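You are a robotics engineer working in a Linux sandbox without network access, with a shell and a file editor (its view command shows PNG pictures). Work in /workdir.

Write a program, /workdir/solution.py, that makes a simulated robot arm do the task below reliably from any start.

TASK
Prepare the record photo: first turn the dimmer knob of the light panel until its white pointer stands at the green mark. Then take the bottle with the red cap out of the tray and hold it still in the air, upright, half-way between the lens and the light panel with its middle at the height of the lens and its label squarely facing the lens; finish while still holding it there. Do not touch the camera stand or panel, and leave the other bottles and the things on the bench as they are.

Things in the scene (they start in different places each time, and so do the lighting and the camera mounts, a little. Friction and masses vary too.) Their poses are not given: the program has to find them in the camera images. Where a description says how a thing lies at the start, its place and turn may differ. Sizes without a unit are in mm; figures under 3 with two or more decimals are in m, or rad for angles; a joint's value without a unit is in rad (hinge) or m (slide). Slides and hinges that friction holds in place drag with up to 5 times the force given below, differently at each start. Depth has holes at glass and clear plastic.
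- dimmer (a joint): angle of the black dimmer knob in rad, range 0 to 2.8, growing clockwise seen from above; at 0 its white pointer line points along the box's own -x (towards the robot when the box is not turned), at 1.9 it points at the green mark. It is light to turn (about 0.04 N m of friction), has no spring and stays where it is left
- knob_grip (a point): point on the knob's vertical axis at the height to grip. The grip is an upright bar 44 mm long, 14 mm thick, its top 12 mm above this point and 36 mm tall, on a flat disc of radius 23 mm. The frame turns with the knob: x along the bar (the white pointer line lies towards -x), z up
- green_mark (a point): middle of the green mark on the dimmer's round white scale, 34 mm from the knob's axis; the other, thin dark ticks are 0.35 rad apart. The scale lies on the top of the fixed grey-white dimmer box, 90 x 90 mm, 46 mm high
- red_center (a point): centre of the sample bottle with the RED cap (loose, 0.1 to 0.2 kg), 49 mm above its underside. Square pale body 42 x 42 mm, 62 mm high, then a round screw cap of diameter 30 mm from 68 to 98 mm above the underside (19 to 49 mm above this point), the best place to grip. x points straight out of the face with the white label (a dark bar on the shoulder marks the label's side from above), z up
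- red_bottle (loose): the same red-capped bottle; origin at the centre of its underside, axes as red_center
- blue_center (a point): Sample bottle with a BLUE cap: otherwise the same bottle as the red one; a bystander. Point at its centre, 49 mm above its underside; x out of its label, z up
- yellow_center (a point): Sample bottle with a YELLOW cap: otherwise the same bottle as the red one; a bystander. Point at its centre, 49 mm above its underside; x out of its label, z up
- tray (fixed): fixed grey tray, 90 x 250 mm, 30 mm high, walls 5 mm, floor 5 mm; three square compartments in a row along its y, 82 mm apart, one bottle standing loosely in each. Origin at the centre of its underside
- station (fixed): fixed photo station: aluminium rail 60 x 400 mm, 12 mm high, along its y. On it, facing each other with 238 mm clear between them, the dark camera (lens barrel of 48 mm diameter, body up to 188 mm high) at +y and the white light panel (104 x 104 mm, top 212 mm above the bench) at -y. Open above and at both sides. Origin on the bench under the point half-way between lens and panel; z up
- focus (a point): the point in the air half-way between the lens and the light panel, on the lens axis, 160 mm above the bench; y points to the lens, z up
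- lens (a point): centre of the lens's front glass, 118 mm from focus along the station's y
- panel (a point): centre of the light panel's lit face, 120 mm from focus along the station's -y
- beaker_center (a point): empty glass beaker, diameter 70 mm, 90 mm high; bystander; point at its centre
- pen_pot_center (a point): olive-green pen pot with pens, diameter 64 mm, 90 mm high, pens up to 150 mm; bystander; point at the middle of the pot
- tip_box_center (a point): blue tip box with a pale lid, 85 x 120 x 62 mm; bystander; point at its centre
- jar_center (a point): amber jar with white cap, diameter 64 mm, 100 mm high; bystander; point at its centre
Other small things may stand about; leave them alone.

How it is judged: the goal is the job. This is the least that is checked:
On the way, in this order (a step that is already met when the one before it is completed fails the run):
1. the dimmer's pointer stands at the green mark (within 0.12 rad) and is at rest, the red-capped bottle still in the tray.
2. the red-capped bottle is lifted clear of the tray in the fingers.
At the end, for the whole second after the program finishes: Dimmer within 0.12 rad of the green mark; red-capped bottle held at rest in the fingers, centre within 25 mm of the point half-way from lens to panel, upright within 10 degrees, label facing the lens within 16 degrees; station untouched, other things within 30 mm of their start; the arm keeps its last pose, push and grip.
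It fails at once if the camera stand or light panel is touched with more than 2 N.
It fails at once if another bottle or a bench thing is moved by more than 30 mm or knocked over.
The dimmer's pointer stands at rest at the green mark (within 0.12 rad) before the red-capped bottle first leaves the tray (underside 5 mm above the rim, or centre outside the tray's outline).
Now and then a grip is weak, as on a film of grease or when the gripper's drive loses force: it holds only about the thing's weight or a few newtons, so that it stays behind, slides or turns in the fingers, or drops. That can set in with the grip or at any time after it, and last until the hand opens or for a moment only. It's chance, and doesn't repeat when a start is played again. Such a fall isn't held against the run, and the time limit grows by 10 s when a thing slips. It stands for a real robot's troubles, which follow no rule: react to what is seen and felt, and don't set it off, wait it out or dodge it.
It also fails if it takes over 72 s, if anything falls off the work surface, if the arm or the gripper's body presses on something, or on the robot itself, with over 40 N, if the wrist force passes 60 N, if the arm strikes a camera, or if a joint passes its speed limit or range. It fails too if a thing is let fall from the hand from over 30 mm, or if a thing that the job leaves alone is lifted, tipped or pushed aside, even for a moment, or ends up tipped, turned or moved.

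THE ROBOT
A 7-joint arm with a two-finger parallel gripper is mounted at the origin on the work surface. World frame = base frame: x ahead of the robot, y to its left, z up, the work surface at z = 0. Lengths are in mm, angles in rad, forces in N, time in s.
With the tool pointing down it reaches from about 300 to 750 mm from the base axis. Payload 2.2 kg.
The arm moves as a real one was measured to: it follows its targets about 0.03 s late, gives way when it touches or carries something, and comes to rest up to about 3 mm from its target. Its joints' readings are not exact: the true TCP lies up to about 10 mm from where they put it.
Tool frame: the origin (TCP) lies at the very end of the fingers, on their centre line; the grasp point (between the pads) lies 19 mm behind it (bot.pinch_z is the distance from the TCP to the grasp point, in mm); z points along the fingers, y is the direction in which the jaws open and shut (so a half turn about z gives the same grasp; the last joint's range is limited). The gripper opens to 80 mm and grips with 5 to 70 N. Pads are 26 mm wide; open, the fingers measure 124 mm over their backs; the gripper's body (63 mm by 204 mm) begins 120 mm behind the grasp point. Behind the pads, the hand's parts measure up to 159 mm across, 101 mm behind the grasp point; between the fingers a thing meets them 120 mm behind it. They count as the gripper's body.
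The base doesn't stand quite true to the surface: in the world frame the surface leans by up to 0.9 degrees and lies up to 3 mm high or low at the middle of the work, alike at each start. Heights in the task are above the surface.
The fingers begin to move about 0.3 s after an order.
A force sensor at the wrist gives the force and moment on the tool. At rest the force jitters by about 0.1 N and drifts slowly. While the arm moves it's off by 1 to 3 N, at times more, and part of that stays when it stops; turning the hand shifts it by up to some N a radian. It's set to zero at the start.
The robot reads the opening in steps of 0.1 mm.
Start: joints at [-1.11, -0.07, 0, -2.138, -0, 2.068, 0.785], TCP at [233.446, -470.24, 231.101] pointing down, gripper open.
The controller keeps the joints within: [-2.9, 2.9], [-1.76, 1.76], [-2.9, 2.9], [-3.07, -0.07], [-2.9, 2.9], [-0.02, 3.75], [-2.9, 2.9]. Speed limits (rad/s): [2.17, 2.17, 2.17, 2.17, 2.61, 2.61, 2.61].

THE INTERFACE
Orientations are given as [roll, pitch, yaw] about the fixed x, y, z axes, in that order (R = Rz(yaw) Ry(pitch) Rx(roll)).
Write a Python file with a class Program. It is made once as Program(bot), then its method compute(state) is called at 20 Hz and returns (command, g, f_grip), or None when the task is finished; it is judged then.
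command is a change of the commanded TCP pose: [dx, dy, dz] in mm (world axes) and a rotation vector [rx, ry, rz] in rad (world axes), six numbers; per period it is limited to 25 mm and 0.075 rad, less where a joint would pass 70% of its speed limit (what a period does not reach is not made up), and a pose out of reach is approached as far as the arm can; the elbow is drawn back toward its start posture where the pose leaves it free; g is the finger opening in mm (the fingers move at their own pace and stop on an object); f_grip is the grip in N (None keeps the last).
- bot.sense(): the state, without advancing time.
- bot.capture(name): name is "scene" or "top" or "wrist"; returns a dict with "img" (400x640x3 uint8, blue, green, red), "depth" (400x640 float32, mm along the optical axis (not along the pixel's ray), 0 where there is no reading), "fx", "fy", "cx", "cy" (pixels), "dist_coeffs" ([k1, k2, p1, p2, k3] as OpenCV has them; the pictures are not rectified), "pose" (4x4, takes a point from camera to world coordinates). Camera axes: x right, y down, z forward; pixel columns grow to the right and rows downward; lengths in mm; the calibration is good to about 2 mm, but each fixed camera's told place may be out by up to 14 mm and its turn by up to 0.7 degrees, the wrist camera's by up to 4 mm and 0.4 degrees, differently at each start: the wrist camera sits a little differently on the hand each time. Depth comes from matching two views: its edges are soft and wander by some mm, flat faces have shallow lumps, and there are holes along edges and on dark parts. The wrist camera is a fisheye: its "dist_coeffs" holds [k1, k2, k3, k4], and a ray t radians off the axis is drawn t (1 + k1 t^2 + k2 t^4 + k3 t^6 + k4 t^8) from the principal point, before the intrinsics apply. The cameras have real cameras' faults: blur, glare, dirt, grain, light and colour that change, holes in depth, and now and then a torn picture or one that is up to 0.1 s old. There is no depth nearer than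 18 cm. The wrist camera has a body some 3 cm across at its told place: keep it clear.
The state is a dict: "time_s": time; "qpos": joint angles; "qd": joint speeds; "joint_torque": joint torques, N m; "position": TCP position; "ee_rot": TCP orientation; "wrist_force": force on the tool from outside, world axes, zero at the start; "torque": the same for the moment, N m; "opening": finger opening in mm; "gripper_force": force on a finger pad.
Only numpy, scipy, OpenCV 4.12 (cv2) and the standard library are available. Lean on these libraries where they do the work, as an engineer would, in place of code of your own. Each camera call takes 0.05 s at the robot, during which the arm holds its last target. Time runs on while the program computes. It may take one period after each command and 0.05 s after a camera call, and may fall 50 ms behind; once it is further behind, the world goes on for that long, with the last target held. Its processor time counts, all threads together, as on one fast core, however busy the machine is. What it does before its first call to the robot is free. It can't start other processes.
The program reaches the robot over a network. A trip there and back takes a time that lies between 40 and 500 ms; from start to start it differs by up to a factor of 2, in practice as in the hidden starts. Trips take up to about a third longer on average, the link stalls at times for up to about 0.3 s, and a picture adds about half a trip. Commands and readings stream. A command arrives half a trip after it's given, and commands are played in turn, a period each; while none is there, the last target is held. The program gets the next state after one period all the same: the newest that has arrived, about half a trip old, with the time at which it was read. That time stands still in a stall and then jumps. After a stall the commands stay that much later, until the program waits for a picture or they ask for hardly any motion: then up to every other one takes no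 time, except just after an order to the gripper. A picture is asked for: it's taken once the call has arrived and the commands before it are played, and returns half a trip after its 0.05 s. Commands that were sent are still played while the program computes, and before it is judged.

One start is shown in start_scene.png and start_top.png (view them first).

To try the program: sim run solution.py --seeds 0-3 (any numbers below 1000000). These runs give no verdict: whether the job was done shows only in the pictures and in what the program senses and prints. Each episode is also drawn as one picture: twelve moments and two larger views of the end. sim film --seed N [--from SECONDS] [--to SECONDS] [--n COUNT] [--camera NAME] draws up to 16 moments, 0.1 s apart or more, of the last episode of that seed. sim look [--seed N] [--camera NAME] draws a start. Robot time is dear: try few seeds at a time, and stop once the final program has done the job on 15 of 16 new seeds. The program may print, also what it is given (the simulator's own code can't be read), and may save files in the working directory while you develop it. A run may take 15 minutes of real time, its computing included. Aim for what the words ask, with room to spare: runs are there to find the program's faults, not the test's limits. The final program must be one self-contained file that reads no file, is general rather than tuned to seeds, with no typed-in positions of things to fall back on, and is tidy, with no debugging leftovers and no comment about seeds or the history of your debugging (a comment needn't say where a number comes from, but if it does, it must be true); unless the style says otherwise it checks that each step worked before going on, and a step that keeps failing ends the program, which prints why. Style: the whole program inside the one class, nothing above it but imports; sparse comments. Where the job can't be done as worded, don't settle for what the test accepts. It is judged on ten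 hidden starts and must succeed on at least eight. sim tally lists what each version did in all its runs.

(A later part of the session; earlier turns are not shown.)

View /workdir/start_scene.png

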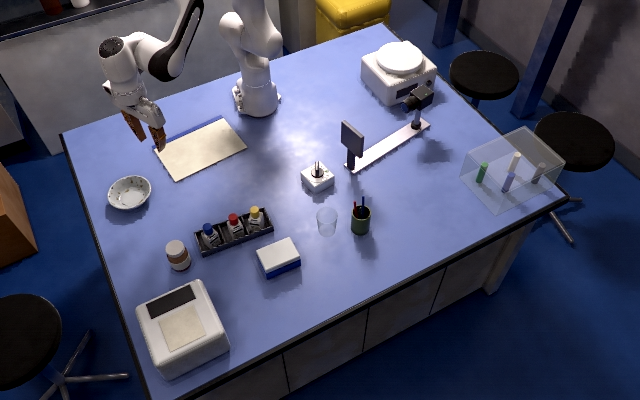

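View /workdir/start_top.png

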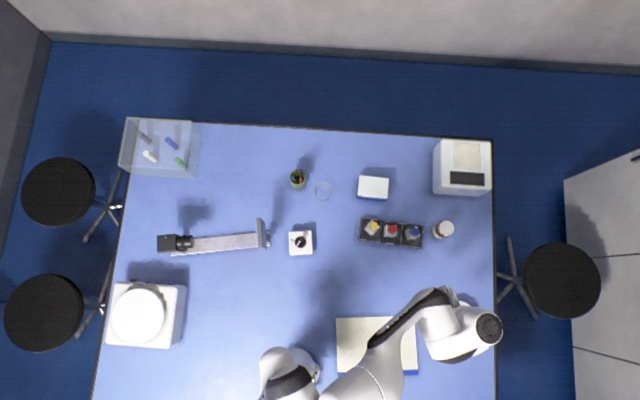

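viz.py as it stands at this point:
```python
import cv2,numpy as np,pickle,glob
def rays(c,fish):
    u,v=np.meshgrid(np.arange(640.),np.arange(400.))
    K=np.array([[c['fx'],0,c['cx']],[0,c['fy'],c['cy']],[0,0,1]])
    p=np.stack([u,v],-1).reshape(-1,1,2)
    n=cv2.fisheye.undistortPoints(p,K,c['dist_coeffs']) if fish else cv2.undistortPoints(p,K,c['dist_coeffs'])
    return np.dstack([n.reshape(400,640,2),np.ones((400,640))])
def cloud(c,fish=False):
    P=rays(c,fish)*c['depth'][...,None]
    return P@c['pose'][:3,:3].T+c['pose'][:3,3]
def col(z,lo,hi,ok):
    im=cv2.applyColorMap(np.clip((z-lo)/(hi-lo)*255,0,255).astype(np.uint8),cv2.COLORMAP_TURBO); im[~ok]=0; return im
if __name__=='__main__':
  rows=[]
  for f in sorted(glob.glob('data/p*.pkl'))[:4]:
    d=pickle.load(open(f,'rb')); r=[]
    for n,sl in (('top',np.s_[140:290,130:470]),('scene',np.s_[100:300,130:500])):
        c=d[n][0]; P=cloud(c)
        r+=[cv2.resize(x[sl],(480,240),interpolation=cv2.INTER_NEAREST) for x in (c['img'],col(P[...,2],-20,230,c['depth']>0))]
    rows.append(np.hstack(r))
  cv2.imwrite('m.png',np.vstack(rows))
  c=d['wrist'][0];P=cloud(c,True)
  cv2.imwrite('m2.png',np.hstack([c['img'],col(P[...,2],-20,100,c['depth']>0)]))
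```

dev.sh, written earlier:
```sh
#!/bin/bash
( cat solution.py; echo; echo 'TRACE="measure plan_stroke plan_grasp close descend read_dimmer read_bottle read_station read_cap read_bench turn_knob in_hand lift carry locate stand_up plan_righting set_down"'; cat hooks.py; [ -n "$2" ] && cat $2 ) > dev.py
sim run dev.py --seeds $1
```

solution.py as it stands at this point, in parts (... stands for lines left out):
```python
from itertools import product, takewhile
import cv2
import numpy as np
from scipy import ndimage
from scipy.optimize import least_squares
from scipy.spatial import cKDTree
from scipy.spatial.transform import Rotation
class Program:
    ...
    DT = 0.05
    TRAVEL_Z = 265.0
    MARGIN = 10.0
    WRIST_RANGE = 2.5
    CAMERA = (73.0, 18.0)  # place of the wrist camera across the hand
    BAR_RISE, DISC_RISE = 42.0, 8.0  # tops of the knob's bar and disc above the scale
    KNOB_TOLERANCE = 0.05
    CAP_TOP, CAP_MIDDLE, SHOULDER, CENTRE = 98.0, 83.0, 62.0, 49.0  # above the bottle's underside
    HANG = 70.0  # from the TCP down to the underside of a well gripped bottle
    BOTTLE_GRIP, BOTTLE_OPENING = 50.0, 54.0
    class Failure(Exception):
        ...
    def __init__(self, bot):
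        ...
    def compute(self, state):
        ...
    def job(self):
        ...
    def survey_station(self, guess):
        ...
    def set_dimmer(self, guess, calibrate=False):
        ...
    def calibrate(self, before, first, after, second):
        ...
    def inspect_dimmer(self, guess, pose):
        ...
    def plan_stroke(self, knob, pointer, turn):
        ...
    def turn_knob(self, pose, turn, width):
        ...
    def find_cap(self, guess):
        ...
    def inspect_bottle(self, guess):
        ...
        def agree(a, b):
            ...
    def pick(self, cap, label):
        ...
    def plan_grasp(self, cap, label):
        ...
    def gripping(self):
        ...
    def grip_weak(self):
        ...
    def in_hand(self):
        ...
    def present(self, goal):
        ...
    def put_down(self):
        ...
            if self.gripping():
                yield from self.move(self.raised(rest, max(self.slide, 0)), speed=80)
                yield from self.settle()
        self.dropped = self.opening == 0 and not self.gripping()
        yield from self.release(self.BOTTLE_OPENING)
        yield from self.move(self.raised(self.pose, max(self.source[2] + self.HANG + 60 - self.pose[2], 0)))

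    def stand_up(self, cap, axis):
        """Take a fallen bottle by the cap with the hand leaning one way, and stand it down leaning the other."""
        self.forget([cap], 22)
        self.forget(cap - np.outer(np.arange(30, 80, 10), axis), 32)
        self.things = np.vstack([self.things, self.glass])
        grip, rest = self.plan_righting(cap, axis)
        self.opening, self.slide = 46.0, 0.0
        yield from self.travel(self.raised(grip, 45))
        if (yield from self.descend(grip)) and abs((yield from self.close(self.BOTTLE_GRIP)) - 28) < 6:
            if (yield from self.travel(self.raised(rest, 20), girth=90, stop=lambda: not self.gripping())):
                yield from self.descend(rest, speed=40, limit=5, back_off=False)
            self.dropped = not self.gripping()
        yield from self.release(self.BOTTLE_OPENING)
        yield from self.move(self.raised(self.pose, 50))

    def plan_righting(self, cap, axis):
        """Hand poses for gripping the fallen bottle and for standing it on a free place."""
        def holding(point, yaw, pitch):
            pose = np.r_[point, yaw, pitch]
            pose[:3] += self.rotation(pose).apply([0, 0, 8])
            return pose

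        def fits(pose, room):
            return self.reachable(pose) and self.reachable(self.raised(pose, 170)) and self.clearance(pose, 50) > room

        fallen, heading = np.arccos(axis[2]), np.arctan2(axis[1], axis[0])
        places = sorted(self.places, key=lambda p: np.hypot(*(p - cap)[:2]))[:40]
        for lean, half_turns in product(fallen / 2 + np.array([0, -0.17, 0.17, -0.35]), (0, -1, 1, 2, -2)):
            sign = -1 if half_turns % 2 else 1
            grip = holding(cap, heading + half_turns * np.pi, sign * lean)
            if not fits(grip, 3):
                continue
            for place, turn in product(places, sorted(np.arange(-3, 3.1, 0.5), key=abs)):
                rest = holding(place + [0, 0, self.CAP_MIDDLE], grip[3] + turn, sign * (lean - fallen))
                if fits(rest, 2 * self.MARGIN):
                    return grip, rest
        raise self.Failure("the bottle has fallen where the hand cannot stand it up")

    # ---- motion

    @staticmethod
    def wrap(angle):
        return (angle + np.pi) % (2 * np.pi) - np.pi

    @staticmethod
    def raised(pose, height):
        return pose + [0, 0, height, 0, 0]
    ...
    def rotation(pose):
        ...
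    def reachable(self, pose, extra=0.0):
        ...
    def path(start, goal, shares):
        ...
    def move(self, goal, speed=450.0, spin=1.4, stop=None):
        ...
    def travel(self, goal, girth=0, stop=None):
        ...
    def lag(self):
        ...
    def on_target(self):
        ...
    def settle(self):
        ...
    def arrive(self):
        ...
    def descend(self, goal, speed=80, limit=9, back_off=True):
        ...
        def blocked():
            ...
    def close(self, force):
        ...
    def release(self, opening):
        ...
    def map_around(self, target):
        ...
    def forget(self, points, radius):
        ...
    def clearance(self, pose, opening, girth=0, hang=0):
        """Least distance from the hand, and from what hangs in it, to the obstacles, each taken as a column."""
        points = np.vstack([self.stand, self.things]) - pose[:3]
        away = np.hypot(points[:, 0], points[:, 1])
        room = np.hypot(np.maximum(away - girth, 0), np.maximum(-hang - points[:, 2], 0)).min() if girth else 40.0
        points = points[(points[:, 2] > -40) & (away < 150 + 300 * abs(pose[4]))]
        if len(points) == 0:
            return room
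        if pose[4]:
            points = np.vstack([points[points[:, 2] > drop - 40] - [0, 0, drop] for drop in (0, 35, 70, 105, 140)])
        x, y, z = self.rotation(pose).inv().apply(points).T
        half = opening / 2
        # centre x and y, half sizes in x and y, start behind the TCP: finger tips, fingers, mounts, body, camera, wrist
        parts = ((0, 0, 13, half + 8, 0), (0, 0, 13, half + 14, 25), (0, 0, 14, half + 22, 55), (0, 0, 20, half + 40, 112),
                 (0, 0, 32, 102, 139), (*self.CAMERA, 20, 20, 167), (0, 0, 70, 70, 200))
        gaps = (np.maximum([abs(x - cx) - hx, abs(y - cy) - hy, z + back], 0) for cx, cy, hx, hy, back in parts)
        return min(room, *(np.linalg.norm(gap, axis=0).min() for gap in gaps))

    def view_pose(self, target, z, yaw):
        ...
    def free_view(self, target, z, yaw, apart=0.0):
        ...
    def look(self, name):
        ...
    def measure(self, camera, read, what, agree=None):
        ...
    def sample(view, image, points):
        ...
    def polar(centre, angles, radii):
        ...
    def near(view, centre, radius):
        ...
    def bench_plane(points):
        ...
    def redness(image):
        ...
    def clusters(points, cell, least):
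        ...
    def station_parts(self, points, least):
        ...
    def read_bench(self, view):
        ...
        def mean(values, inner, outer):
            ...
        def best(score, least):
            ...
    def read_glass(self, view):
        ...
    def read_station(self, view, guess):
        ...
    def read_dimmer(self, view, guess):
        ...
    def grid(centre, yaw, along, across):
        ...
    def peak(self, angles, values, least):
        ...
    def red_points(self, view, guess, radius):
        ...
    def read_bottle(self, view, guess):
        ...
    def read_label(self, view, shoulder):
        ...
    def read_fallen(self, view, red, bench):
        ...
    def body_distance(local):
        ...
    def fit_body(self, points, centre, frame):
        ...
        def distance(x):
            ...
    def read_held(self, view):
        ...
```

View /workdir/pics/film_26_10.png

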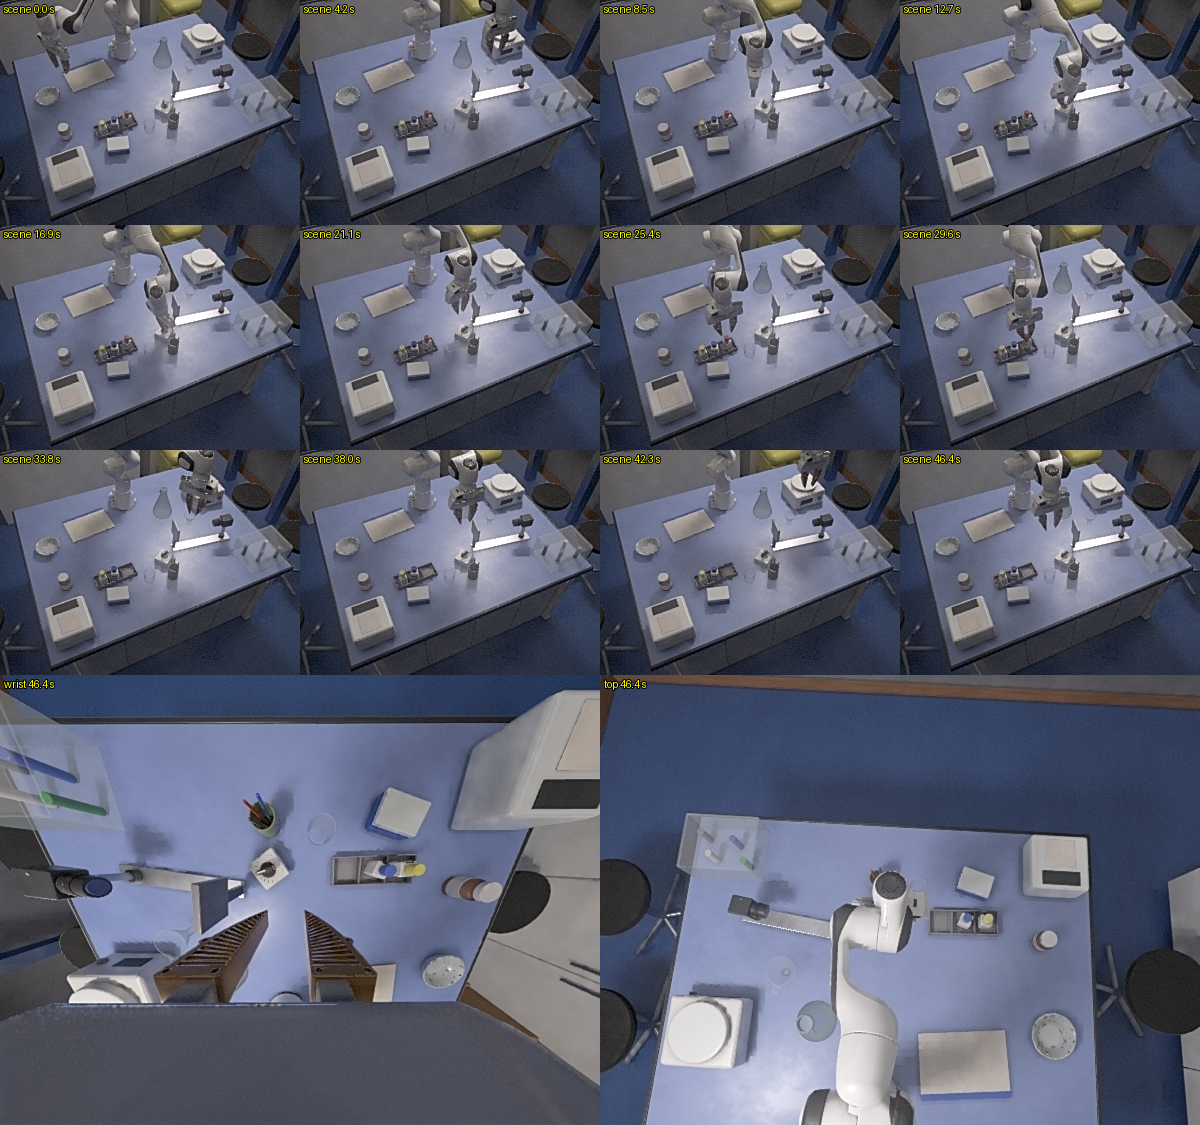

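```bash
cd /workdir; python3 - <<'E'
s=open('solution.py').read()
a=s.index("    def stand_up("); b=s.index("    # ---- motion")
s=s[:a]+'''    def stand_up(self, cap, axis):
        """Take a fallen bottle by its body with the hand leaning one way, and stand it down leaning the other."""
        self.forget([cap], 22)
        self.forget(cap - np.outer(np.arange(30, 80, 10), axis), 30)
        self.things = np.vstack([self.things, self.glass])
        self.opening, self.slide = 60.0, 0.0
        grip, rest = self.plan_righting(cap, axis)
        yield from self.travel(self.raised(grip, 55))
        if (yield from self.descend(grip)) and abs((yield from self.close(35)) - 41) < 7:
            if (yield from self.travel(self.raised(rest, 15), girth=65, stop=lambda: not self.gripping())):
                yield from self.descend(rest, speed=40, limit=5, back_off=False)
            self.dropped = not self.gripping()
        yield from self.release(60.0)
        yield from self.move(self.raised(self.pose, max(150 - self.pose[2], 0)))

    def plan_righting(self, cap, axis):
        """Hand poses for gripping the fallen bottle and for standing it on a free place."""
        level = 42.0

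        def holding(point, yaw, pitch):
            pose = np.r_[point, yaw, pitch]
            pose[:3] += self.rotation(pose).apply([0, 0, 8])
            return pose

        def fits(pose, room):
            return self.reachable(pose) and self.reachable(self.raised(pose, 190)) and self.clearance(pose, self.opening) > room

        fallen, heading = np.arccos(axis[2]), np.arctan2(axis[1], axis[0])
        places = sorted(self.places, key=lambda p: np.hypot(*(p - cap)[:2]))[:60]
        half_turns = sorted(range(-2, 3), key=lambda n: abs(heading + n * np.pi - self.pose[3]))
        for lean, n in product(fallen / 2 + np.array([0, -0.17, 0.17, -0.35]), half_turns):
            sign = -1 if n % 2 else 1
            grip = holding(cap - (self.CAP_MIDDLE - level) * axis, heading + n * np.pi, sign * lean)
            if not fits(grip, 3):
                continue
            for place, turn in product(places, sorted(np.arange(-3, 3.1, 0.5), key=abs)):
                rest = holding(place + [0, 0, level], grip[3] + turn, sign * (lean - fallen))
                if fits(rest, 2 * self.MARGIN):
                    return grip, rest
        raise self.Failure("the bottle has fallen where the hand cannot stand it up")

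'''+s[b:]
s=s.replace("points = points[(points[:, 2] > -40) & (away","points = points[(points[:, 2] > -40) & (away")
open('solution.py','w').write(s)
E
cat > drop.py <<'E'
_P2 = Program
class Program(_P2):
    _n = None; _weak = None
    def compute(s, st):
        if s._weak == 1:
            st = dict(st, gripper_force=min(15, st['gripper_force']))
            if s.opening: s._weak = 2
        out = super().compute(st)
        if out and s._n is None and s._weak is None and hasattr(s, 'source') and s.gripping():
            f = (s.pose[1] - s.source[1]) / (s.focus[1] - s.source[1])
            m = MODE[s._name]
            if m == 'weak' and f > 0.3: s._weak = 1; print('WEAK')
            if m == 'lift' and s.pose[2] > 150 or m == 'end' and f > .999 and s.pose[2] < 200 or m == 'top' and f > 0.0: s._n = 0; print('INJECT', round(f, 2), s.pose)
        if out and s._n is not None and s._n < 12:
            s._n += 1; out = (out[0], 36.0 if s._n < 6 else out[1], out[2])
        return out
MODE = {'28446': 'weak', '31131': 'end', '32145': 'lift', '28707': 'top'}
E
./dev.sh 10,13,15,17 drop.py | cut -c1-170 | grep -v plan_stroke
```

```text
seed 10: ran (49.6 s, 0.17 s of it while the program computed)
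  peaks (forces smoothed over 0.04 s; joint_speed as a share of its limit): {'wrist_N': 10.76, 'joint_speed': 0.64}
  printed:
    log 28446
     13.7 close  11.934 F [ 0.1  -0.65  0.37]
     20.6 set_dimmer  [592.37  31.33  50.43] F [ 0.88 -1.63  0.18]
     22.6 find_cap  [ 580.07 -210.48  106.85] F [ 0.38 -1.03 -0.37]
     24.2 inspect_bottle  ([ 579.57 -210.87   92.41], [0. 0. 1.], -1.100) F [ 0.47 -1.44 -0.09]
     28.2 close  26.826 F [ 0.34 -1.33  0.42]
     29.0 in_hand  (1.813, 0.044, 0.002) F [ 0.66 -1.22 -1.66]
    WEAK
     31.9 present  False F [ 2.45 -0.03 -2.05]
     34.2 in_hand  (0.951, 0.037, 0.023) F [ 1.49 -1.2  -1.41]
     36.4 put_down  None F [ 2.07 -1.24  2.03]
     38.7 find_cap  [519.83 -60.68 100.11] F [ 0.48 -1.55 -0.07]
     40.0 inspect_bottle  ([518.87 -60.39  85.29], [0. 0. 1.], 0.262) F [ 0.35 -1.45  0.09]
     43.4 close  26.826 F [ 0.52 -1.29  0.46]
     44.2 in_hand  (1.442, 0.051, 0.019) F [ 0.34 -1.45 -1.41]
     48.0 in_hand  (1.507, 0.052, 0.036) F [ 1.44 -1.63 -1.56]
     48.0 present  True F [ 1.44 -1.63 -1.56]
    Done: dimmer at the mark, bottle held in front of the lens.
    t 48.0 cam err [-2.07 -3.68  0.  ] open 26.826 q7 0.08
seed 13: ran (44.81 s, 0.2 s of it while the program computed)
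  peaks (forces smoothed over 0.04 s; joint_speed as a share of its limit): {'wrist_N': 4.92, 'joint_speed': 0.7}
  printed:
    log 31131
     14.0 close  11.934 F [ 3.75 -0.21 -1.01]
     18.3 set_dimmer  [552.85 105.27  51.78] F [ 3.06 -1.45 -0.04]
     21.1 find_cap  [ 614.67 -315.28  111.03] F [ 1.18 -1.22 -0.11]
     23.3 inspect_bottle  ([ 613.3  -314.1    96.79], [0. 0. 1.], -0.183) F [ 0.88 -1.71 -0.18]
     27.4 close  26.724 F [ 1.43 -2.02  0.58]
     28.3 in_hand  (1.367, 0.068, -0.023) F [ 1.45 -2.05 -1.26]
    INJECT 1.0 [498.61 368.02 198.77   2.06   0.  ]
     33.6 in_hand  None F [ 3.61 -0.57 -0.07]
     33.6 present  False F [ 3.61 -0.57 -0.07]
     34.6 put_down  None F [ 3.47 -0.45 -0.05]
     40.5 find_cap  [610.93 483.95  41.22] F [ 0.79 -1.86 -0.06]
     43.3 inspect_bottle  ([611.72 484.16  28.15], [0.12 0.99 0.  ], None) F [ 2.99 -1.5  -0.08]
    Giving up: the bottle has fallen where the hand cannot stand it up
    t 43.3 cam err [1.21 1.8  0.  ] open 53.958 q7 0.2
seed 15: ran (35.33 s, 0.37 s of it while the program computed)
  peaks (forces smoothed over 0.04 s; joint_speed as a share of its limit): {'wrist_N': 4.48, 'joint_speed': 0.58}
  printed:
    log 32145
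     14.8 close  11.934 F [ 0.05 -1.86 -0.99]
     19.4 set_dimmer  [545.11  47.2   51.73] F [-1.9  -1.71  0.18]
     22.2 find_cap  [ 634.04 -278.45  111.64] F [-1.5  -0.43  0.17]
     24.3 inspect_bottle  ([ 634.73 -277.75   97.2 ], [0. 0. 1.], 0.262) F [-1.6  -0.26  0.09]
     28.2 close  26.724 F [-2.09 -0.71  0.61]
     29.0 in_hand  (0.865, 0.036, 0.044) F [-1.91 -0.95 -1.76]
    INJECT 0.0 [ 634.73 -277.75  156.17    0.67    0.  ]
     30.3 present  False F [-1.86 -0.96  1.64]
     31.1 in_hand  None F [-1.69 -0.52  0.38]
     32.1 put_down  None F [-1.93 -0.83  0.27]
    Giving up: the red-capped bottle is out of reach
    t 33.8 cam err [-0.27 -4.51  0.  ] open 53.958 q7 0.34
seed 17: ran (37.33 s, 0.42 s of it while the program computed)
  peaks (forces smoothed over 0.04 s; joint_speed as a share of its limit): {'wrist_N': 5.95, 'joint_speed': 0.57}
  printed:
    log 28707
     12.4 close  41.514 F [-2.27 -0.47 -0.83]
     17.1 set_dimmer  [468.91  23.74  52.77] F [-0.72 -0.75  0.08]
     20.1 find_cap  [ 413.35 -413.67  109.71] F [-1.12 -0.87 -0.06]
     21.8 inspect_bottle  ([ 413.8  -412.85   95.19], [0. 0. 1.], -0.079) F [-0.98 -0.85  0.02]
     25.9 close  26.724 F [-0.88 -1.74  0.39]
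     26.8 in_hand  (1.523, 0.046, 0.018) F [-0.63 -1.94 -1.37]
    INJECT 0.0 [ 414.52 -412.17  322.8     0.93    0.  ]
     29.1 present  False F [-0.28 -0.99 -0.36]
     30.1 put_down  None F [-0.19 -2.37  0.31]
     34.3 find_cap  [ 638.35 -355.72   45.48] F [-1.13 -0.48  0.27]
     35.8 inspect_bottle  ([ 638.26 -354.54   32.72], [-0.31  0.95 -0.03], None) F [-1.13 -0.75  0.2 ]
    Giving up: the bottle has fallen where the hand cannot stand it up
    t 35.8 cam err [ 3.05 -0.37  0.  ] open 53.958 q7 0.25
seed 10 drawn, picture: /workdir/pics/film_30_10.png
seed 13 drawn, picture: /workdir/pics/film_30_13.png
seed 15 drawn, picture: /workdir/pics/film_30_15.png
seed 17 drawn, picture: /workdir/pics/film_30_17.png
4 run
```

```bash
cd /workdir; sim film --seed 15 --from 29.7 --to 31.2 --n 16; python3 - <<'E'
from viz import *
rows=[]
for n in ('31131','32145','28707'):
    shots,_=pickle.load(open(f'data/r{n}.pkl','rb'))
    rows.append(shots[-1][2]['img'])
cv2.imwrite('m.png',np.hstack(rows))
E
```

View /workdir/pics/part_2_15.png

View /workdir/m.png

```text
picture: /workdir/pics/part_2_15.png
```

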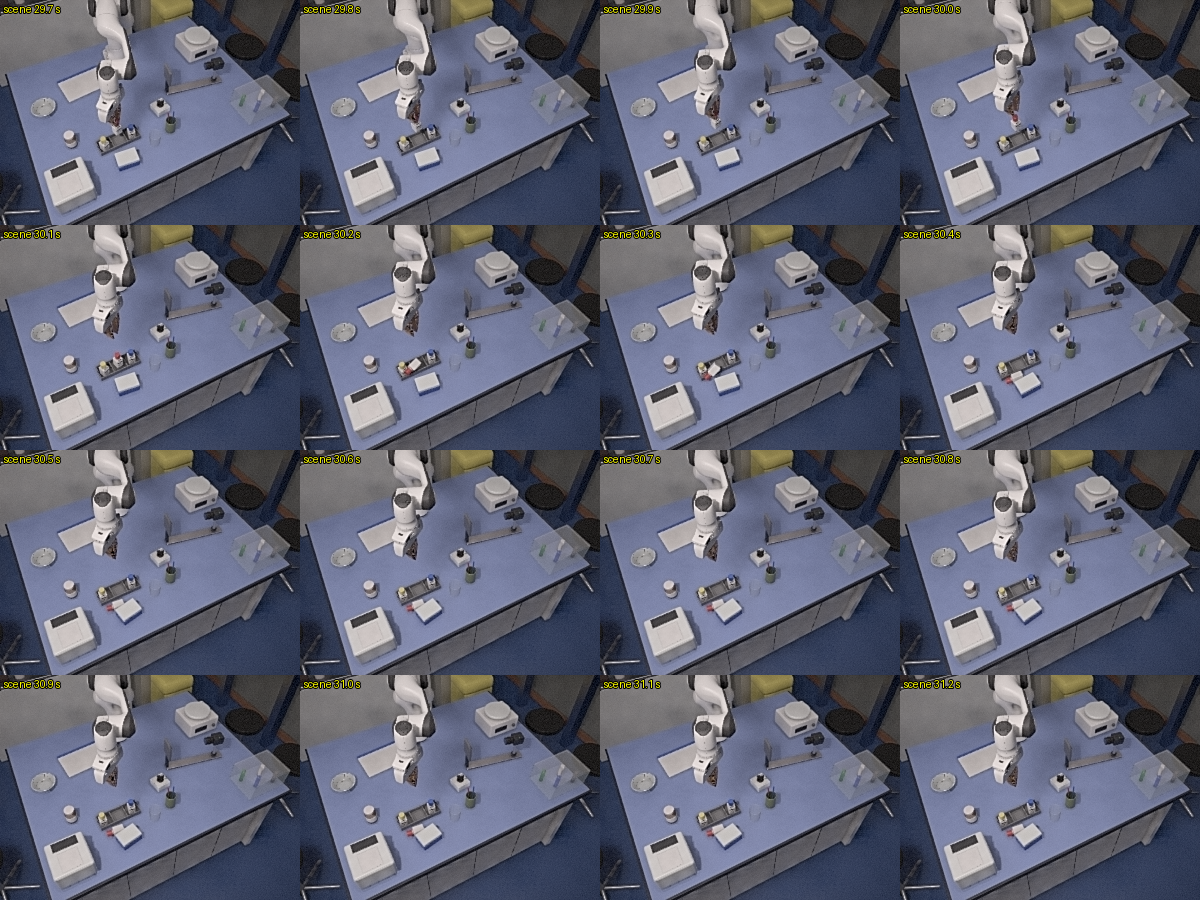

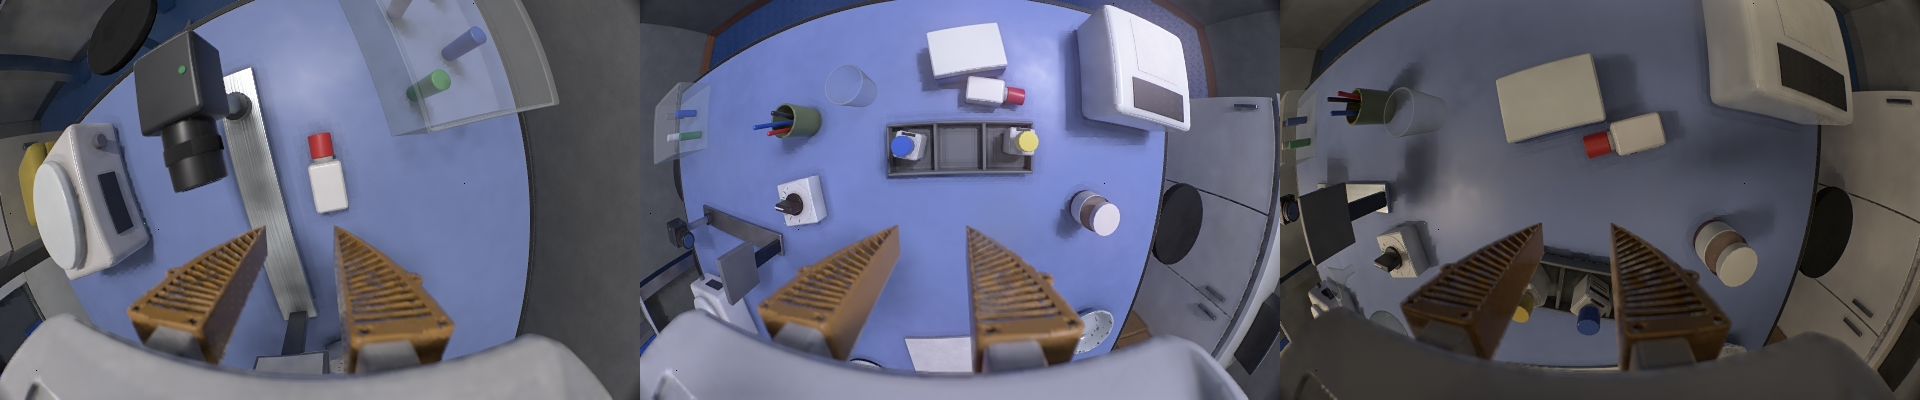

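```bash
cd /workdir; cat > drop.py <<'E'
_P2 = Program
class Program(_P2):
    _done = False
    def present(s, goal):
        if s._done: return (yield from super().present(goal))
        s._done = True
        pl = min(s.places, key=lambda p: np.hypot(*(p[:2] - s.source[:2] - [-60, 90])))
        yaw, pitch = MODE[s._name]
        yield from s.travel(np.r_[pl + [0, 0, 90], yaw, 0], girth=32)
        yield from s.move(np.r_[pl + [0, 0, 78], yaw, pitch])
        yield from s.settle()
        s.opening = 60
        yield from np.zeros((16, 6))
        yield from s.move(np.r_[pl + [0, 0, 200], yaw, 0])
        s.opening = 0
        yield from np.zeros((22, 6))
        print('TOPPLED', pl)
        return False
MODE = {'28446': (1.4, .6), '31131': (0, .6), '32145': (-.5, -.6)}
E
./dev.sh 10,13,15 drop.py | cut -c1-170 | grep -v plan_stroke
```

```text
seed 10: ran (56.64 s, 0.16 s of it while the program computed)
  peaks (forces smoothed over 0.04 s; joint_speed as a share of its limit): {'wrist_N': 5.19, 'joint_speed': 0.64}
  printed:
    log 28446
     13.8 close  11.934 F [ 0.2  -0.66  0.28]
     20.8 set_dimmer  [592.32  31.13  50.37] F [ 0.69 -1.52  0.09]
     22.7 find_cap  [ 580.03 -211.09  106.94] F [ 0.95 -1.38  0.08]
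     24.2 inspect_bottle  ([ 579.55 -210.94   92.5 ], [0. 0. 1.], -1.100) F [ 0.4  -1.37 -0.06]
     28.2 close  26.826 F [ 0.1  -1.3   0.93]
     29.1 in_hand  (1.962, 0.032, 0.021) F [ 0.67 -1.45 -2.07]
    TOPPLED [ 490.03 -121.09    1.86]
     39.6 put_down  None F [ 1.66 -1.23 -0.14]
     42.3 set_dimmer  [593.02  30.5   50.64] F [ 0.51 -1.54  0.03]
     43.5 find_cap  [ 478.46 -131.33   99.42] F [ 0.26 -1.37 -0.05]
     45.0 inspect_bottle  ([ 476.72 -130.95   84.55], [0. 0. 1.], -1.335) F [ 0.43 -1.43 -0.01]
     48.5 close  26.826 F [ 0.34 -1.24  0.34]
     49.2 in_hand  (1.441, 0.039, 0.007) F [ 0.18 -1.49 -1.56]
     55.0 in_hand  (1.698, 0.042, 0.020) F [ 2.29  0.49 -1.59]
     55.0 present  True F [ 2.29  0.49 -1.59]
    Done: dimmer at the mark, bottle held in front of the lens.
    t 55.0 cam err [-2.02 -3.79  0.  ] open 26.826 q7 -1.52
seed 13: ran (54.21 s, 0.18 s of it while the program computed)
  peaks (forces smoothed over 0.04 s; joint_speed as a share of its limit): {'wrist_N': 9.75, 'joint_speed': 0.59}
  printed:
    log 31131
     13.9 close  11.934 F [ 3.52 -0.13 -0.73]
     17.9 set_dimmer  [552.84 105.27  51.77] F [ 2.9  -1.56  0.12]
     20.9 find_cap  [ 613.81 -314.71  111.29] F [ 0.8  -1.78 -0.05]
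     23.1 inspect_bottle  ([ 613.34 -314.08   96.78], [0. 0. 1.], -0.183) F [ 1.13 -1.46 -0.16]
     27.3 close  26.724 F [ 0.71 -1.3   0.08]
     28.2 in_hand  (1.023, 0.051, -0.022) F [ 0.65 -1.57 -1.2 ]
    TOPPLED [554.52 -76.53   6.44]
     38.5 put_down  None F [ 0.94 -1.56 -0.33]
     40.7 set_dimmer  [553.29 104.69  52.11] F [ 1.04 -1.67 -0.02]
     42.0 find_cap  [512.36 -80.19 102.19] F [ 1.02 -1.34  0.12]
     43.9 inspect_bottle  ([510.02 -78.73  88.02], [0. 0. 1.], 0.026) F [ 0.98 -1.54  0.03]
     47.5 close  26.724 F [ 1.11 -1.77 -0.55]
     48.3 in_hand  (1.146, 0.052, 0.039) F [ 1.11 -1.7  -1.32]
     52.5 in_hand  (1.906, 0.065, 0.030) F [ 3.38 -1.55 -1.58]
     52.5 present  True F [ 3.38 -1.55 -1.58]
    Done: dimmer at the mark, bottle held in front of the lens.
    t 52.5 cam err [1.2  1.79 0.  ] open 26.724 q7 0.0
seed 15: ran (57.67 s, 0.12 s of it while the program computed)
  peaks (forces smoothed over 0.04 s; joint_speed as a share of its limit): {'wrist_N': 4.38, 'joint_speed': 0.71}
  printed:
    log 32145
     13.9 close  11.832 F [ 0.05 -1.85 -0.04]
     18.4 set_dimmer  [544.98  47.19  51.68] F [-1.62 -2.15  0.09]
     21.0 find_cap  [ 634.76 -277.76  111.52] F [-1.37  0.19  0.28]
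     22.7 inspect_bottle  ([ 634.74 -277.6    97.25], [0. 0. 1.], 0.262) F [-1.46 -0.29  0.31]
     26.9 close  26.724 F [-1.89 -1.07  0.35]
     27.9 in_hand  (0.832, 0.034, 0.017) F [-1.94 -0.64 -1.56]
    TOPPLED [514.75 -68.43   4.58]
     39.0 in_hand  None F [-0.69 -0.09  0.37]
     40.2 put_down  None F [-0.74  0.1   0.43]
     42.9 set_dimmer  [544.87  46.84  51.86] F [-1.5  -0.16  0.23]
     45.5 find_cap  [546.   -81.01 103.23] F [-1.31 -0.22  0.29]
     47.2 inspect_bottle  ([545.89 -80.51  88.86], [0. 0. 1.], -0.314) F [-1.65 -0.16  0.08]
     50.8 close  26.724 F [-1.63 -0.1   0.8 ]
     51.5 in_hand  (0.844, 0.050, -0.011) F [-1.43  0.15 -1.45]
     56.0 in_hand  (0.963, 0.051, 0.016) F [-1.42 -2.03 -1.74]
     56.0 present  True F [-1.42 -2.03 -1.74]
    Done: dimmer at the mark, bottle held in front of the lens.
    t 56.0 cam err [-0.23 -4.42  0.  ] open 26.724 q7 -0.36
seed 10 drawn, picture: /workdir/pics/film_33_10.png
seed 13 drawn, picture: /workdir/pics/film_33_13.png
seed 15 drawn, picture: /workdir/pics/film_33_15.png
3 run
```

```bash
cd /workdir; cat > drop.py <<'E'
_P2 = Program
class Program(_P2):
    _done = False
    def set_dimmer(s, guess, calibrate=False):
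        if calibrate:
            yield from s.travel(s.view_pose(guess, s.TRAVEL_Z, 0.0)); yield from s.arrive(); s.look('wrist'); s.map_around(guess)
        return guess
    def present(s, goal):
        if s._done: return (yield from super().present(goal))
        s._done = True
        pl = min(s.places, key=lambda p: np.hypot(*(p[:2] - [480,-110])))
        yaw, a = MODE[s._name]; d = np.array([np.cos(a), np.sin(a), 0])
        yield from s.travel(np.r_[pl + [0, 0, 72], yaw, 0], girth=32)
        yield from s.release(70)
        yield from s.move(np.r_[pl + [0, 0, 85], yaw, 0])
        yield from s.move(np.r_[pl + 85*d + [0, 0, 85], yaw, 0])
        yield from s.move(np.r_[pl + [0, 0, 200], yaw, 0])
        s.opening = 0
        yield from np.zeros((26, 6))
        print('TOPPLED', pl)
        return False
MODE = {'28446': (1.0, 1.0+1.57), '31131': (0, 1.57), '32145': (-.8, -.8-1.57)}
E
./dev.sh 10,13,15 drop.py | cut -c1-170 | grep -v plan_stroke
```

```text
seed 10: ran (35.33 s, 0.16 s of it while the program computed)
  peaks (forces smoothed over 0.04 s; joint_speed as a share of its limit): {'wrist_N': 10.8, 'joint_speed': 0.52}
  printed:
    log 28446
      7.6 find_cap  [ 578.04 -206.88  107.12] F [ 0.2  -1.49  0.2 ]
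      9.0 inspect_bottle  ([ 577.52 -207.05   92.26], [0. 0. 1.], -1.126) F [ 0.16 -1.3   0.07]
     12.9 close  26.826 F [ 0.49 -1.58  0.58]
     13.8 in_hand  (1.671, 0.034, -0.028) F [ 0.42 -1.36 -1.5 ]
    TOPPLED [ 488.04 -116.88    1.82]
     21.3 put_down  None F [ 1.47 -1.45  0.21]
     23.0 find_cap  [466.68 -80.86  98.94] F [ 0.49 -1.35  0.13]
     24.7 inspect_bottle  ([465.71 -78.89  84.28], [0. 0. 1.], 0.052) F [ 0.4  -1.32 -0.04]
     28.6 close  26.826 F [ 0.53 -1.75 -0.29]
     29.4 in_hand  (1.430, 0.045, 0.029) F [ 0.79 -1.37 -1.85]
     33.8 in_hand  (2.468, 0.050, 0.043) F [ 2.22 -1.28 -1.71]
     33.8 present  True F [ 2.22 -1.28 -1.71]
    Done: dimmer at the mark, bottle held in front of the lens.
    t 33.8 cam err [0. 0. 0.] open 26.826 q7 -0.12
seed 13: ran (65.5 s, 0.15 s of it while the program computed)
  peaks (forces smoothed over 0.04 s; joint_speed as a share of its limit): {'wrist_N': 12.07, 'joint_speed': 0.56}
  printed:
    log 31131
      8.5 find_cap  [ 615.21 -316.7   111.33] F [ 0.78 -1.62 -0.09]
     10.2 inspect_bottle  ([ 614.44 -315.88   96.76], [0. 0. 1.], -0.183) F [ 0.82 -1.5  -0.13]
     14.0 close  26.724 F [ 0.42 -0.95  0.27]
     15.0 in_hand  (1.148, 0.069, -0.025) F [ 0.51 -1.34 -1.57]
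    TOPPLED [467.19 -59.21   3.52]
     23.5 put_down  None F [ 1.   -1.58  0.08]
     26.3 find_cap  [459.63  51.86  36.33] F [ 0.91 -1.37 -0.13]
     28.1 inspect_bottle  ([457.46  52.2   24.02], [-0.16  0.99 -0.01], None) F [ 0.92 -1.77  0.16]
     28.1 plan_righting ([464.63   8.38  17.19   1.73   0.44], [398.45 119.04  39.6    1.73  -1.14])
     34.5 close  40.290 F [ 2.98  0.39 -0.88]
     46.4 stand_up  None F [ 3.52 -2.05 -0.06]
     53.9 find_cap  [404.6  115.95  99.87] F [ 1.2  -1.46 -0.33]
     55.6 inspect_bottle  ([404.16 117.63  85.29], [0. 0. 1.], 0.262) F [ 0.97 -1.72 -0.14]
     59.3 close  26.724 F [ 1.09 -1.73 -0.4 ]
     60.0 in_hand  (1.004, 0.054, 0.020) F [ 1.77 -1.95 -1.12]
    t 63.3 cam err [0. 0. 0.] open 26.724 q7 -0.05
     63.9 in_hand  (1.705, 0.077, 0.007) F [ 3.1  -1.09 -1.45]
     63.9 present  True F [ 3.1  -1.09 -1.45]
    Done: dimmer at the mark, bottle held in front of the lens.
    t 63.9 cam err [0. 0. 0.] open 26.724 q7 -0.05
seed 15: ran (39.26 s, 0.16 s of it while the program computed)
  peaks (forces smoothed over 0.04 s; joint_speed as a share of its limit): {'wrist_N': 12.14, 'joint_speed': 0.61}
  printed:
    log 32145
      7.9 find_cap  [ 634.73 -273.22  111.65] F [-1.51 -0.87  0.33]
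     10.1 inspect_bottle  ([ 634.54 -273.15   97.11], [0. 0. 1.], 0.236) F [-1.49 -0.33  0.3 ]
     14.1 close  26.724 F [-1.91 -0.92  0.03]
     14.8 in_hand  (0.967, 0.034, 0.016) F [-1.86 -0.92 -1.34]
    TOPPLED [442.24 -98.62   3.09]
     23.4 put_down  None F [-0.54  0.12  0.31]
     25.1 find_cap  [ 424.92 -132.1   100.52] F [-1.35 -0.16  0.06]
     27.1 inspect_bottle  ([ 424.64 -132.29   86.29], [0. 0. 1.], -1.492) F [-1.38 -0.11  0.39]
     30.8 close  26.724 F [-1.42 -0.51  0.14]
     31.6 in_hand  (0.811, 0.030, 0.003) F [-1.2  -0.24 -1.26]
     37.5 in_hand  (0.856, 0.033, 0.013) F [ 0.39 -2.23 -1.56]
     37.5 present  True F [ 0.39 -2.23 -1.56]
    Done: dimmer at the mark, bottle held in front of the lens.
    t 37.5 cam err [0. 0. 0.] open 26.724 q7 -1.53
seed 10 drawn, picture: /workdir/pics/film_36_10.png
seed 13 drawn, picture: /workdir/pics/film_36_13.png
seed 15 drawn, picture: /workdir/pics/film_36_15.png
3 run
```

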